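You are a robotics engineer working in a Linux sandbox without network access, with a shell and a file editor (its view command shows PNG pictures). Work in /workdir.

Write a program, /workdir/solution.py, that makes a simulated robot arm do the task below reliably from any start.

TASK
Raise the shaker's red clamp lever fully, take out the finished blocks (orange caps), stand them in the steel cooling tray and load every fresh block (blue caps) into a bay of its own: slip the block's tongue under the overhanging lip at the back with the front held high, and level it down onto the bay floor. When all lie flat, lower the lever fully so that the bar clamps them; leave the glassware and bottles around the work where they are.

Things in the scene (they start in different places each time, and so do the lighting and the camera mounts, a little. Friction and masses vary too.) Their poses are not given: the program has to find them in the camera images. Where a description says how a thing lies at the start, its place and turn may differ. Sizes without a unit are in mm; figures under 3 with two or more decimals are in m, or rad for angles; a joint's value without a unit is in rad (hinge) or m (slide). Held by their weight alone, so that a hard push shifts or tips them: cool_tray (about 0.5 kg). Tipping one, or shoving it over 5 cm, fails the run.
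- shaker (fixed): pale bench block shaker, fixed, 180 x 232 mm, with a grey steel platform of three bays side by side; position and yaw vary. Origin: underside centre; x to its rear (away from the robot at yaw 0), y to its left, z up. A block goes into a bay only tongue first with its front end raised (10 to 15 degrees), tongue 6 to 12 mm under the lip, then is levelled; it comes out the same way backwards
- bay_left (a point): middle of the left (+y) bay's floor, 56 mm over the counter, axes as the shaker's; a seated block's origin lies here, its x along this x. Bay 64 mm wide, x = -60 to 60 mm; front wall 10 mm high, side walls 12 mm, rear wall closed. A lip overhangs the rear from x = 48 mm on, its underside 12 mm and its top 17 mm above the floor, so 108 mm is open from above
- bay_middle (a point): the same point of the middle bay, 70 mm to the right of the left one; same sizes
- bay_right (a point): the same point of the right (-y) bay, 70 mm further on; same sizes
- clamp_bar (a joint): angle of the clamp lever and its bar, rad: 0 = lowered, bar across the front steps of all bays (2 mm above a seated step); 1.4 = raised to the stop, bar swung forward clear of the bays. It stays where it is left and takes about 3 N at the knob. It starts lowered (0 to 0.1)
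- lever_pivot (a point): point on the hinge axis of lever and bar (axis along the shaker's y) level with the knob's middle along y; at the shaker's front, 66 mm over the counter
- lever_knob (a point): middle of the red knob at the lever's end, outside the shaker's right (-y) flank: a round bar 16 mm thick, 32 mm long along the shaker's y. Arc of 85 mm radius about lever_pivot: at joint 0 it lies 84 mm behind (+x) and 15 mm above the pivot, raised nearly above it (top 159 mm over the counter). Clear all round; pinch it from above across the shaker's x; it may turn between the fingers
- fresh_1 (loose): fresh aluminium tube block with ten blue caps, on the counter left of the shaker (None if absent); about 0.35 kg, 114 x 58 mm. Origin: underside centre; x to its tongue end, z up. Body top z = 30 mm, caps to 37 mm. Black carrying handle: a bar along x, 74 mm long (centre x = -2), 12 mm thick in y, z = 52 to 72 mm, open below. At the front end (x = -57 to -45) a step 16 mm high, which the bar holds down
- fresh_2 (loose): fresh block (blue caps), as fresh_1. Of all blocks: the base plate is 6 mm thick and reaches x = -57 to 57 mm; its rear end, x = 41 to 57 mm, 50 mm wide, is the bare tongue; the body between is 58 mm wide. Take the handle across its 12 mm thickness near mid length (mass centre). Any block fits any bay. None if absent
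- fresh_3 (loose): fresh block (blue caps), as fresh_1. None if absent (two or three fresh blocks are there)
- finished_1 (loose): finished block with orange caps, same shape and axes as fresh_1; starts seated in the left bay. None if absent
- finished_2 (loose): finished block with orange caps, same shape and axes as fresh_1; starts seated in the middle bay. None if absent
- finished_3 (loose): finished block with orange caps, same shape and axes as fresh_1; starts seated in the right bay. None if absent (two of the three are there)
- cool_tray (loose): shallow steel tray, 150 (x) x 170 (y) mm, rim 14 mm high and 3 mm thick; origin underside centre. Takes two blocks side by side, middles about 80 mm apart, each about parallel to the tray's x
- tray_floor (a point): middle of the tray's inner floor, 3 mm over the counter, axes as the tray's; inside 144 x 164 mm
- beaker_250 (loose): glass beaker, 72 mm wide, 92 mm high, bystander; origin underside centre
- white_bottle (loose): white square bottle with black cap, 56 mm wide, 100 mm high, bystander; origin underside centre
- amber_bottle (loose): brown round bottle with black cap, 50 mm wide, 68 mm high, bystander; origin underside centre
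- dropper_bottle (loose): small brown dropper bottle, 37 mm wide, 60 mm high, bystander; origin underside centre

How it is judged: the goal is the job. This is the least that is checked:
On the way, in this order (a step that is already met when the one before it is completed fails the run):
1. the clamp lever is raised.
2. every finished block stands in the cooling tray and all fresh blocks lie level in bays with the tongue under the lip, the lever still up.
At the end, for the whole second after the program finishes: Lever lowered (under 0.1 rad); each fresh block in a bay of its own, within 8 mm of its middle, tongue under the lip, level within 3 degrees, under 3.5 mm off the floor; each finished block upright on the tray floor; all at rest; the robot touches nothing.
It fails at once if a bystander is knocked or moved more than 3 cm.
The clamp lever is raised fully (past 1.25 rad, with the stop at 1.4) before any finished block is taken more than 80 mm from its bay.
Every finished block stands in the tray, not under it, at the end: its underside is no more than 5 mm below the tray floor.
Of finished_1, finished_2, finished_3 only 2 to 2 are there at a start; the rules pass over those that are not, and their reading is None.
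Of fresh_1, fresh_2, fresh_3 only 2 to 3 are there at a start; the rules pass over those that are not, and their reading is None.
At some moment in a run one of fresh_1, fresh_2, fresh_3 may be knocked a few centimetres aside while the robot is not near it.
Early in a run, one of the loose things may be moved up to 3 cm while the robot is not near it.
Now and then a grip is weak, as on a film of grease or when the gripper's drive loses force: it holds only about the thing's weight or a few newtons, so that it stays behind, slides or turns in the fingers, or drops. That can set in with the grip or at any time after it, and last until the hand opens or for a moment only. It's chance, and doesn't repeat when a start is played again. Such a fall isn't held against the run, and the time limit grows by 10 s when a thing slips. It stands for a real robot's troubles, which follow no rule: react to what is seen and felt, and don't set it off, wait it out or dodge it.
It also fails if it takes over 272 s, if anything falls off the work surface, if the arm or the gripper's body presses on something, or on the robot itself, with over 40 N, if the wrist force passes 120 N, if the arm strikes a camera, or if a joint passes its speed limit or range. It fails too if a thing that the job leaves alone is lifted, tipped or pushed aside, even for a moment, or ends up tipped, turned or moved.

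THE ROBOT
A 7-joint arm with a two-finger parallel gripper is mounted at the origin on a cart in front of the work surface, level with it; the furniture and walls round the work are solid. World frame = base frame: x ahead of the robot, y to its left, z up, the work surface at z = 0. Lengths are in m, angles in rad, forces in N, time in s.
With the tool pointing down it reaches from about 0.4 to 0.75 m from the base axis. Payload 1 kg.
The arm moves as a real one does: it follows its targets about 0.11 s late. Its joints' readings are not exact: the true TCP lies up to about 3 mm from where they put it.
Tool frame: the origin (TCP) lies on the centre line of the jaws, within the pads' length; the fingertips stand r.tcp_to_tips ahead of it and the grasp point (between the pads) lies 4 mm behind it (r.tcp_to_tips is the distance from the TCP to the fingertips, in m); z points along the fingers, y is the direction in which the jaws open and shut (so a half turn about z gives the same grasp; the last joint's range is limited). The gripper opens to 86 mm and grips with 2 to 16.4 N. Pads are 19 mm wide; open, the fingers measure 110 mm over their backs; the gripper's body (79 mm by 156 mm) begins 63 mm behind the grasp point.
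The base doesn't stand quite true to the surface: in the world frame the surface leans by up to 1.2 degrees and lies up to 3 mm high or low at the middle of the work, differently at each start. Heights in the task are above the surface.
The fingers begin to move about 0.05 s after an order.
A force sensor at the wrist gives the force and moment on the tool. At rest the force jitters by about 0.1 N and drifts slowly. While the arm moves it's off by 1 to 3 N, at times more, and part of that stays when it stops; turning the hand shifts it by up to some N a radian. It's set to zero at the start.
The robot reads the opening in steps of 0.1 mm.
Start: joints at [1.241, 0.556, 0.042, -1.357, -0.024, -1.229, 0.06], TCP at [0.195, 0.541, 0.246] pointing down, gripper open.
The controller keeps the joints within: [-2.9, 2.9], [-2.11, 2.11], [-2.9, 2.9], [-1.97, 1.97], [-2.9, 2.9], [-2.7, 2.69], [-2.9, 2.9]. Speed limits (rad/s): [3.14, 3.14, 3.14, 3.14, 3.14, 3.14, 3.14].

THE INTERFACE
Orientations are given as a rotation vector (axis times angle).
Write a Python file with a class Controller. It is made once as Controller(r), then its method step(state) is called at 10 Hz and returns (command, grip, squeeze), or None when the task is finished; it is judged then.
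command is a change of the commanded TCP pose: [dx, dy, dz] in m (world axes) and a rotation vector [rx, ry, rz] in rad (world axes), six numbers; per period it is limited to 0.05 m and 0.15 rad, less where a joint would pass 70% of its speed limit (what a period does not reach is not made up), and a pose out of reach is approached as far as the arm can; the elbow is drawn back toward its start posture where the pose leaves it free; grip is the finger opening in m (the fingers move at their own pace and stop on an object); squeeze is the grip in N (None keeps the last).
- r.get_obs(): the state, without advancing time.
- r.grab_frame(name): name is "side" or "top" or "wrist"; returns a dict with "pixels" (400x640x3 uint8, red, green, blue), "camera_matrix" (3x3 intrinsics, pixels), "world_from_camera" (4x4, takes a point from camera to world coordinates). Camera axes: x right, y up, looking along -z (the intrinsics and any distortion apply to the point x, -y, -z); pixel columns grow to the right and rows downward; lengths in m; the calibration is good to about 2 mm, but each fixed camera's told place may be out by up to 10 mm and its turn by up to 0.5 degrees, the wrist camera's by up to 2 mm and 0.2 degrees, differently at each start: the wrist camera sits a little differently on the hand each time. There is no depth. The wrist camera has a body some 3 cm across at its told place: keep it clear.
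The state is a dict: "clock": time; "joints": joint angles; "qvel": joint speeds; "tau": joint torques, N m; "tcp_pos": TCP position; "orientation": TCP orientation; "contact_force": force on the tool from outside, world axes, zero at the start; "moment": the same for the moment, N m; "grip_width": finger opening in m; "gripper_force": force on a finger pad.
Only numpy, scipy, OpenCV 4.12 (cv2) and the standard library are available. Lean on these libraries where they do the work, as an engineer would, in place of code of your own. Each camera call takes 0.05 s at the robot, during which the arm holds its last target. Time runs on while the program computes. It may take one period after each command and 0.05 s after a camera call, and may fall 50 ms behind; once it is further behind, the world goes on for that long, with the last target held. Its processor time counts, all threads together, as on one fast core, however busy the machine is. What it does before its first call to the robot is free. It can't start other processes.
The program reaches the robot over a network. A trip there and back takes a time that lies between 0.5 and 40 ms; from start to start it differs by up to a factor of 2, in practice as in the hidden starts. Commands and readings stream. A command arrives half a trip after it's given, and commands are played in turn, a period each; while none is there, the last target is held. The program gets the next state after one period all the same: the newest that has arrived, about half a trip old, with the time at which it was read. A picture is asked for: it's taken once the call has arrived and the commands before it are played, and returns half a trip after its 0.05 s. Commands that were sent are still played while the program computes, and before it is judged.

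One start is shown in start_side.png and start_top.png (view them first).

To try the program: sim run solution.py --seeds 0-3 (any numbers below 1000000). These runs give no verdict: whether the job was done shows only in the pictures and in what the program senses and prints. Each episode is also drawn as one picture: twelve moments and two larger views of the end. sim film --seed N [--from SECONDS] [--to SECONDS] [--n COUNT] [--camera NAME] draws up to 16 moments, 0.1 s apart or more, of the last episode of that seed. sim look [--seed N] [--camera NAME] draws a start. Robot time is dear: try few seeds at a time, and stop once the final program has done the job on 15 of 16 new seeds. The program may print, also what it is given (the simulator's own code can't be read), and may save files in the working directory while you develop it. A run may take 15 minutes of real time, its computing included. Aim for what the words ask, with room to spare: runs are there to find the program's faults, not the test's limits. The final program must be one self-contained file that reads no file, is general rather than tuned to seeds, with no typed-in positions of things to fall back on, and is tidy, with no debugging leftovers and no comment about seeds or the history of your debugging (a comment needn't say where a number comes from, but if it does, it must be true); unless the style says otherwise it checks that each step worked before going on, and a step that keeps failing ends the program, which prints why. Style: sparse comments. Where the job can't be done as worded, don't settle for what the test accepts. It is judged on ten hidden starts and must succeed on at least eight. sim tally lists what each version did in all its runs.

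View /workdir/start_side.png

View /workdir/start_top.png

```bash
cd /workdir; ls -la; sim --help; sim run --help; sim look --help; sim film --help; nproc; python3 -V
```

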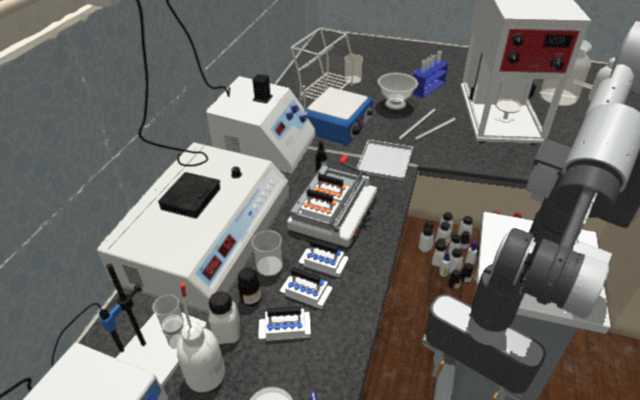

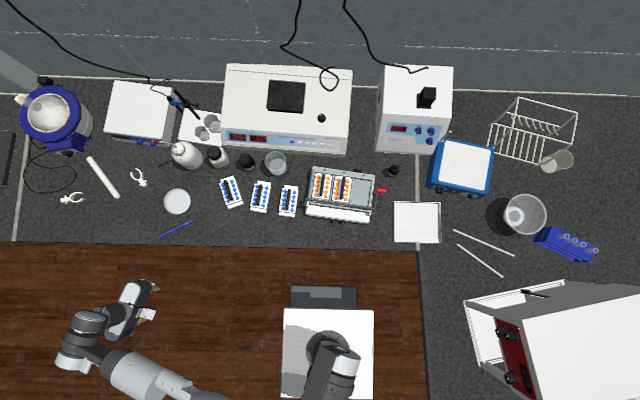

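```text
total 816
drwxr-xr-x  3 agent agent   4096 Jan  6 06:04 .
drwxr-xr-x 23 root  root    4096 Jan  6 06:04 ..
drwxr-xr-x  2 agent agent   4096 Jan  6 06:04 pics
-rw-r--r--  1 agent agent 441909 Jan  1  1970 start_side.png
-rw-r--r--  1 agent agent 378046 Jan  1  1970 start_top.png
usage: sim [-h] {run,look,film,tally} ...

positional arguments:
  {run,look,film,tally}

options:
  -h, --help            show this help message and exit
usage: sim run [-h] [--seeds SEEDS] [--film] program

positional arguments:
  program

options:
  -h, --help     show this help message and exit
  --seeds SEEDS
  --film
usage: sim look [-h] [--seed SEED] [--camera CAMERA]

options:
  -h, --help       show this help message and exit
  --seed SEED
  --camera CAMERA
usage: sim film [-h] [--seed SEED] [--from START] [--to STOP] [--n N]
                [--camera CAMERA]

options:
  -h, --help       show this help message and exit
  --seed SEED
  --from START
  --to STOP
  --n N
  --camera CAMERA
4
Python 3.13.15
```

```bash
cd /workdir; for s in 1 2 3; do sim look --seed $s --camera top; done; sim look --seed 1 --camera wrist; sim look --seed 4; ls pics; sim tally; python3 -c "import matplotlib" ; pip list 2>/dev/null
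```

```text
picture: /workdir/pics/look_1.png
picture: /workdir/pics/look_2.png
picture: /workdir/pics/look_3.png
picture: /workdir/pics/look_4.png
picture: /workdir/pics/look_5.png
look_1.png
look_2.png
look_3.png
look_4.png
look_5.png
no runs yet
Traceback (most recent call last):
  File "<string>", line 1, in <module>
    import matplotlib
ModuleNotFoundError: No module named 'matplotlib'
```

View /workdir/pics/look_1.png

View /workdir/pics/look_2.png

View /workdir/pics/look_3.png

View /workdir/pics/look_4.png

View /workdir/pics/look_5.png

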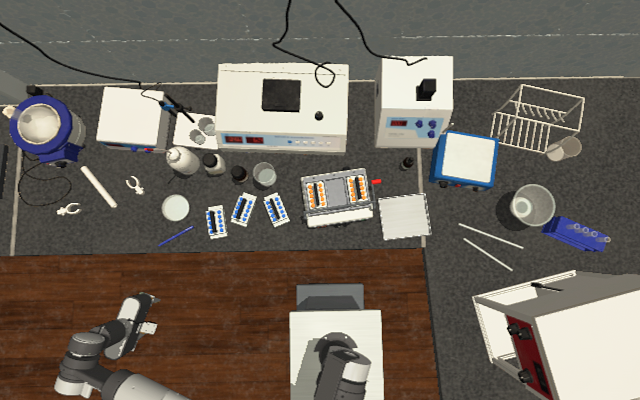

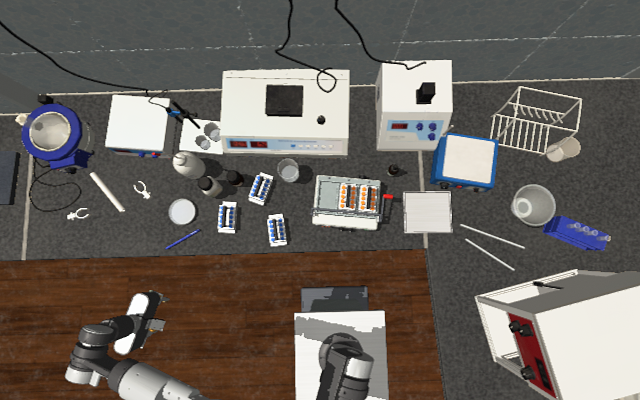

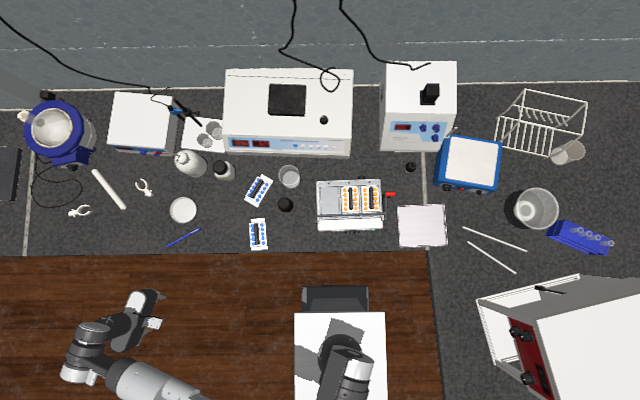

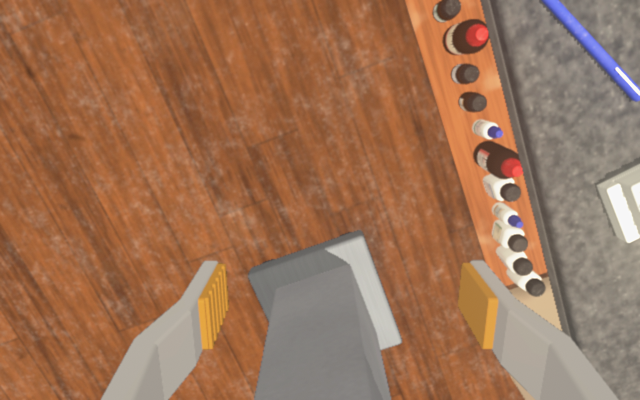

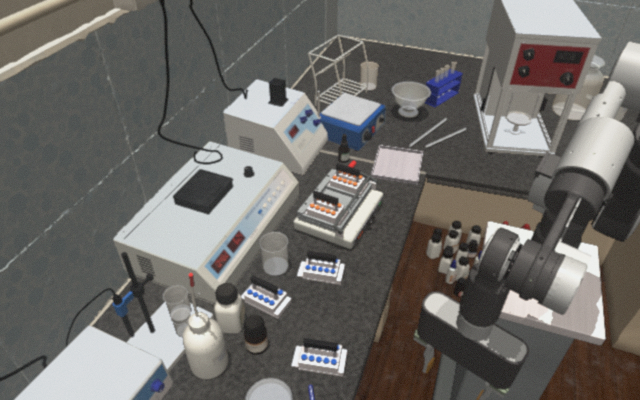

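```bash
cd /workdir; mkdir -p d; cat > p0.py <<'E'
import numpy as np, pickle
class Controller:
    def __init__(s,r):
        s.r=r
        print([a for a in dir(r) if not a.startswith('_')], r.tcp_to_tips)
    def step(s,st):
        np.set_printoptions(precision=4,suppress=True)
        print(st)
        F={}
        for n in ('top','side','wrist'):
            f=s.r.grab_frame(n);F[n]=f
            print(n,{k:v for k,v in f.items() if k!='pixels'})
        pickle.dump((st,F),open('/workdir/d/p0.pkl','wb'))
        return None
E
time sim run p0.py --seeds 0; ls d pics
```

```text
seed 0: ran (1.57 s)
  peaks (forces smoothed over 0.04 s; joint_speed as a share of its limit): {'wrist_N': 0.92, 'joint_speed': 0.01}
  printed:
    ['Unreachable', 'get_obs', 'grab_frame', 'tcp_to_tips'] 0.008
    {'clock': 0.0, 'joints': array([ 1.2406,  0.5667,  0.0438, -1.3583, -0.0214, -1.2293,  0.0603]), 'qvel': array([-0.0056,  0.0092, -0.0007, -0.0055,  0.0024,  0.0081,  0.0005]), 'tau': array([ -0.0815, -30.1083,  -1.7866,  12.3486,  -0.6266,  -0.0573,
             0.0341]), 'tcp_pos': array([0.1937, 0.5404, 0.2396]), 'orientation': array([ 2.5667,  1.803 , -0.0182]), 'contact_force': array([0., 0., 0.]), 'moment': array([-0.0016, -0.001 , -0.0024]), 'gripper_force': 0.0, 'grip_width': 0.085488}
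    top {'camera_matrix': array([[385.1727,   0.    , 322.0799],
           [  0.    , 385.1727, 197.6783],
           [  0.    ,   0.    ,   1.    ]]), 'world_from_camera': array([[-0.0002,  0.9904, -0.1385,  0.3865],
           [-1.    , -0.0015, -0.0092,  0.0491],
           [-0.0094,  0.1385,  0.9903,  1.3864],
           [ 0.    ,  0.    ,  0.    ,  1.    ]])}
    side {'camera_matrix': array([[497.9117,   0.    , 332.2425],
           [  0.    , 497.9117, 203.335 ],
           [  0.    ,   0.    ,   1.    ]]), 'world_from_camera': array([[-0.9565,  0.1873, -0.2235,  0.2487],
           [-0.2914, -0.6422,  0.7089,  0.9757],
           [-0.0107,  0.7432,  0.6689,  0.9663],
           [ 0.    ,  0.    ,  0.    ,  1.    ]])}
    wrist {'camera_matrix': array([[432.6517,   0.    , 322.569 ],
           [  0.    , 432.6517, 197.4024],
           [  0.    ,   0.    ,   1.    ]]), 'world_from_camera': array([[ 0.9403,  0.3248,  0.1017,  0.2111],
           [-0.3404,  0.8991,  0.2752,  0.6156],
           [-0.0021, -0.2933,  0.956 ,  0.3777],
           [ 0.    ,  0.    ,  0.    ,  1.    ]])}
1 run
d:
p0.pkl

pics:
look_1.png
look_2.png
look_3.png
look_4.png
look_5.png

real	0m4.465s
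user	0m0.030s
sys	0m0.007s
```

```bash
cd /workdir; cat > a0.py <<'E'
import numpy as np,pickle,cv2
from scipy.spatial.transform import Rotation as Ro
np.set_printoptions(precision=4,suppress=True)
st,F=pickle.load(open('d/p0.pkl','rb'))
T=np.eye(4);T[:3,:3]=Ro.from_rotvec(st['orientation']).as_matrix();T[:3,3]=st['tcp_pos']
print(T);print(np.linalg.inv(T)@F['wrist']['world_from_camera'])
f=F['top']
# ortho view
xs=np.arange(0.95,0.25,-.001);ys=np.arange(0.65,-0.55,-.001)
X,Y=np.meshgrid(xs,ys,indexing='ij')
P=np.stack([X,Y,0*X+0.03],-1)
W=f['world_from_camera'];c=(P-W[:3,3])@W[:3,:3];K=f['camera_matrix']
u=K[0,0]*c[...,0]/-c[...,2]+K[0,2];v=K[1,1]*c[...,1]/c[...,2]+K[1,2]
o=cv2.remap(f['pixels'],u.astype('f4'),v.astype('f4'),cv2.INTER_CUBIC)[...,::-1].copy()
for x in np.arange(.3,.95,.1): r=int((0.95-x)*1000);cv2.line(o,(0,r),(15,r),(0,255,0));cv2.putText(o,'%.1f'%x,(15,r),0,.4,(0,255,0))
for y in np.arange(-.5,.65,.1): r=int((0.65-y)*1000);cv2.line(o,(r,0),(r,15),(0,255,0));cv2.putText(o,'%.1f'%y,(r,25),0,.4,(0,255,0))
cv2.imwrite('d/o.png',o)
E
python3 a0.py
```

View /workdir/d/o.png

```text
[[ 0.3392  0.9407 -0.0067  0.1937]
 [ 0.9406 -0.3392 -0.0106  0.5404]
 [-0.0123 -0.0027 -0.9999  0.2396]
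 [ 0.      0.      0.      1.    ]]
[[-0.0012  0.9595  0.2816  0.0749]
 [ 1.      0.0014 -0.0003 -0.0096]
 [-0.0006  0.2816 -0.9595 -0.139 ]
 [ 0.      0.      0.      1.    ]]
```

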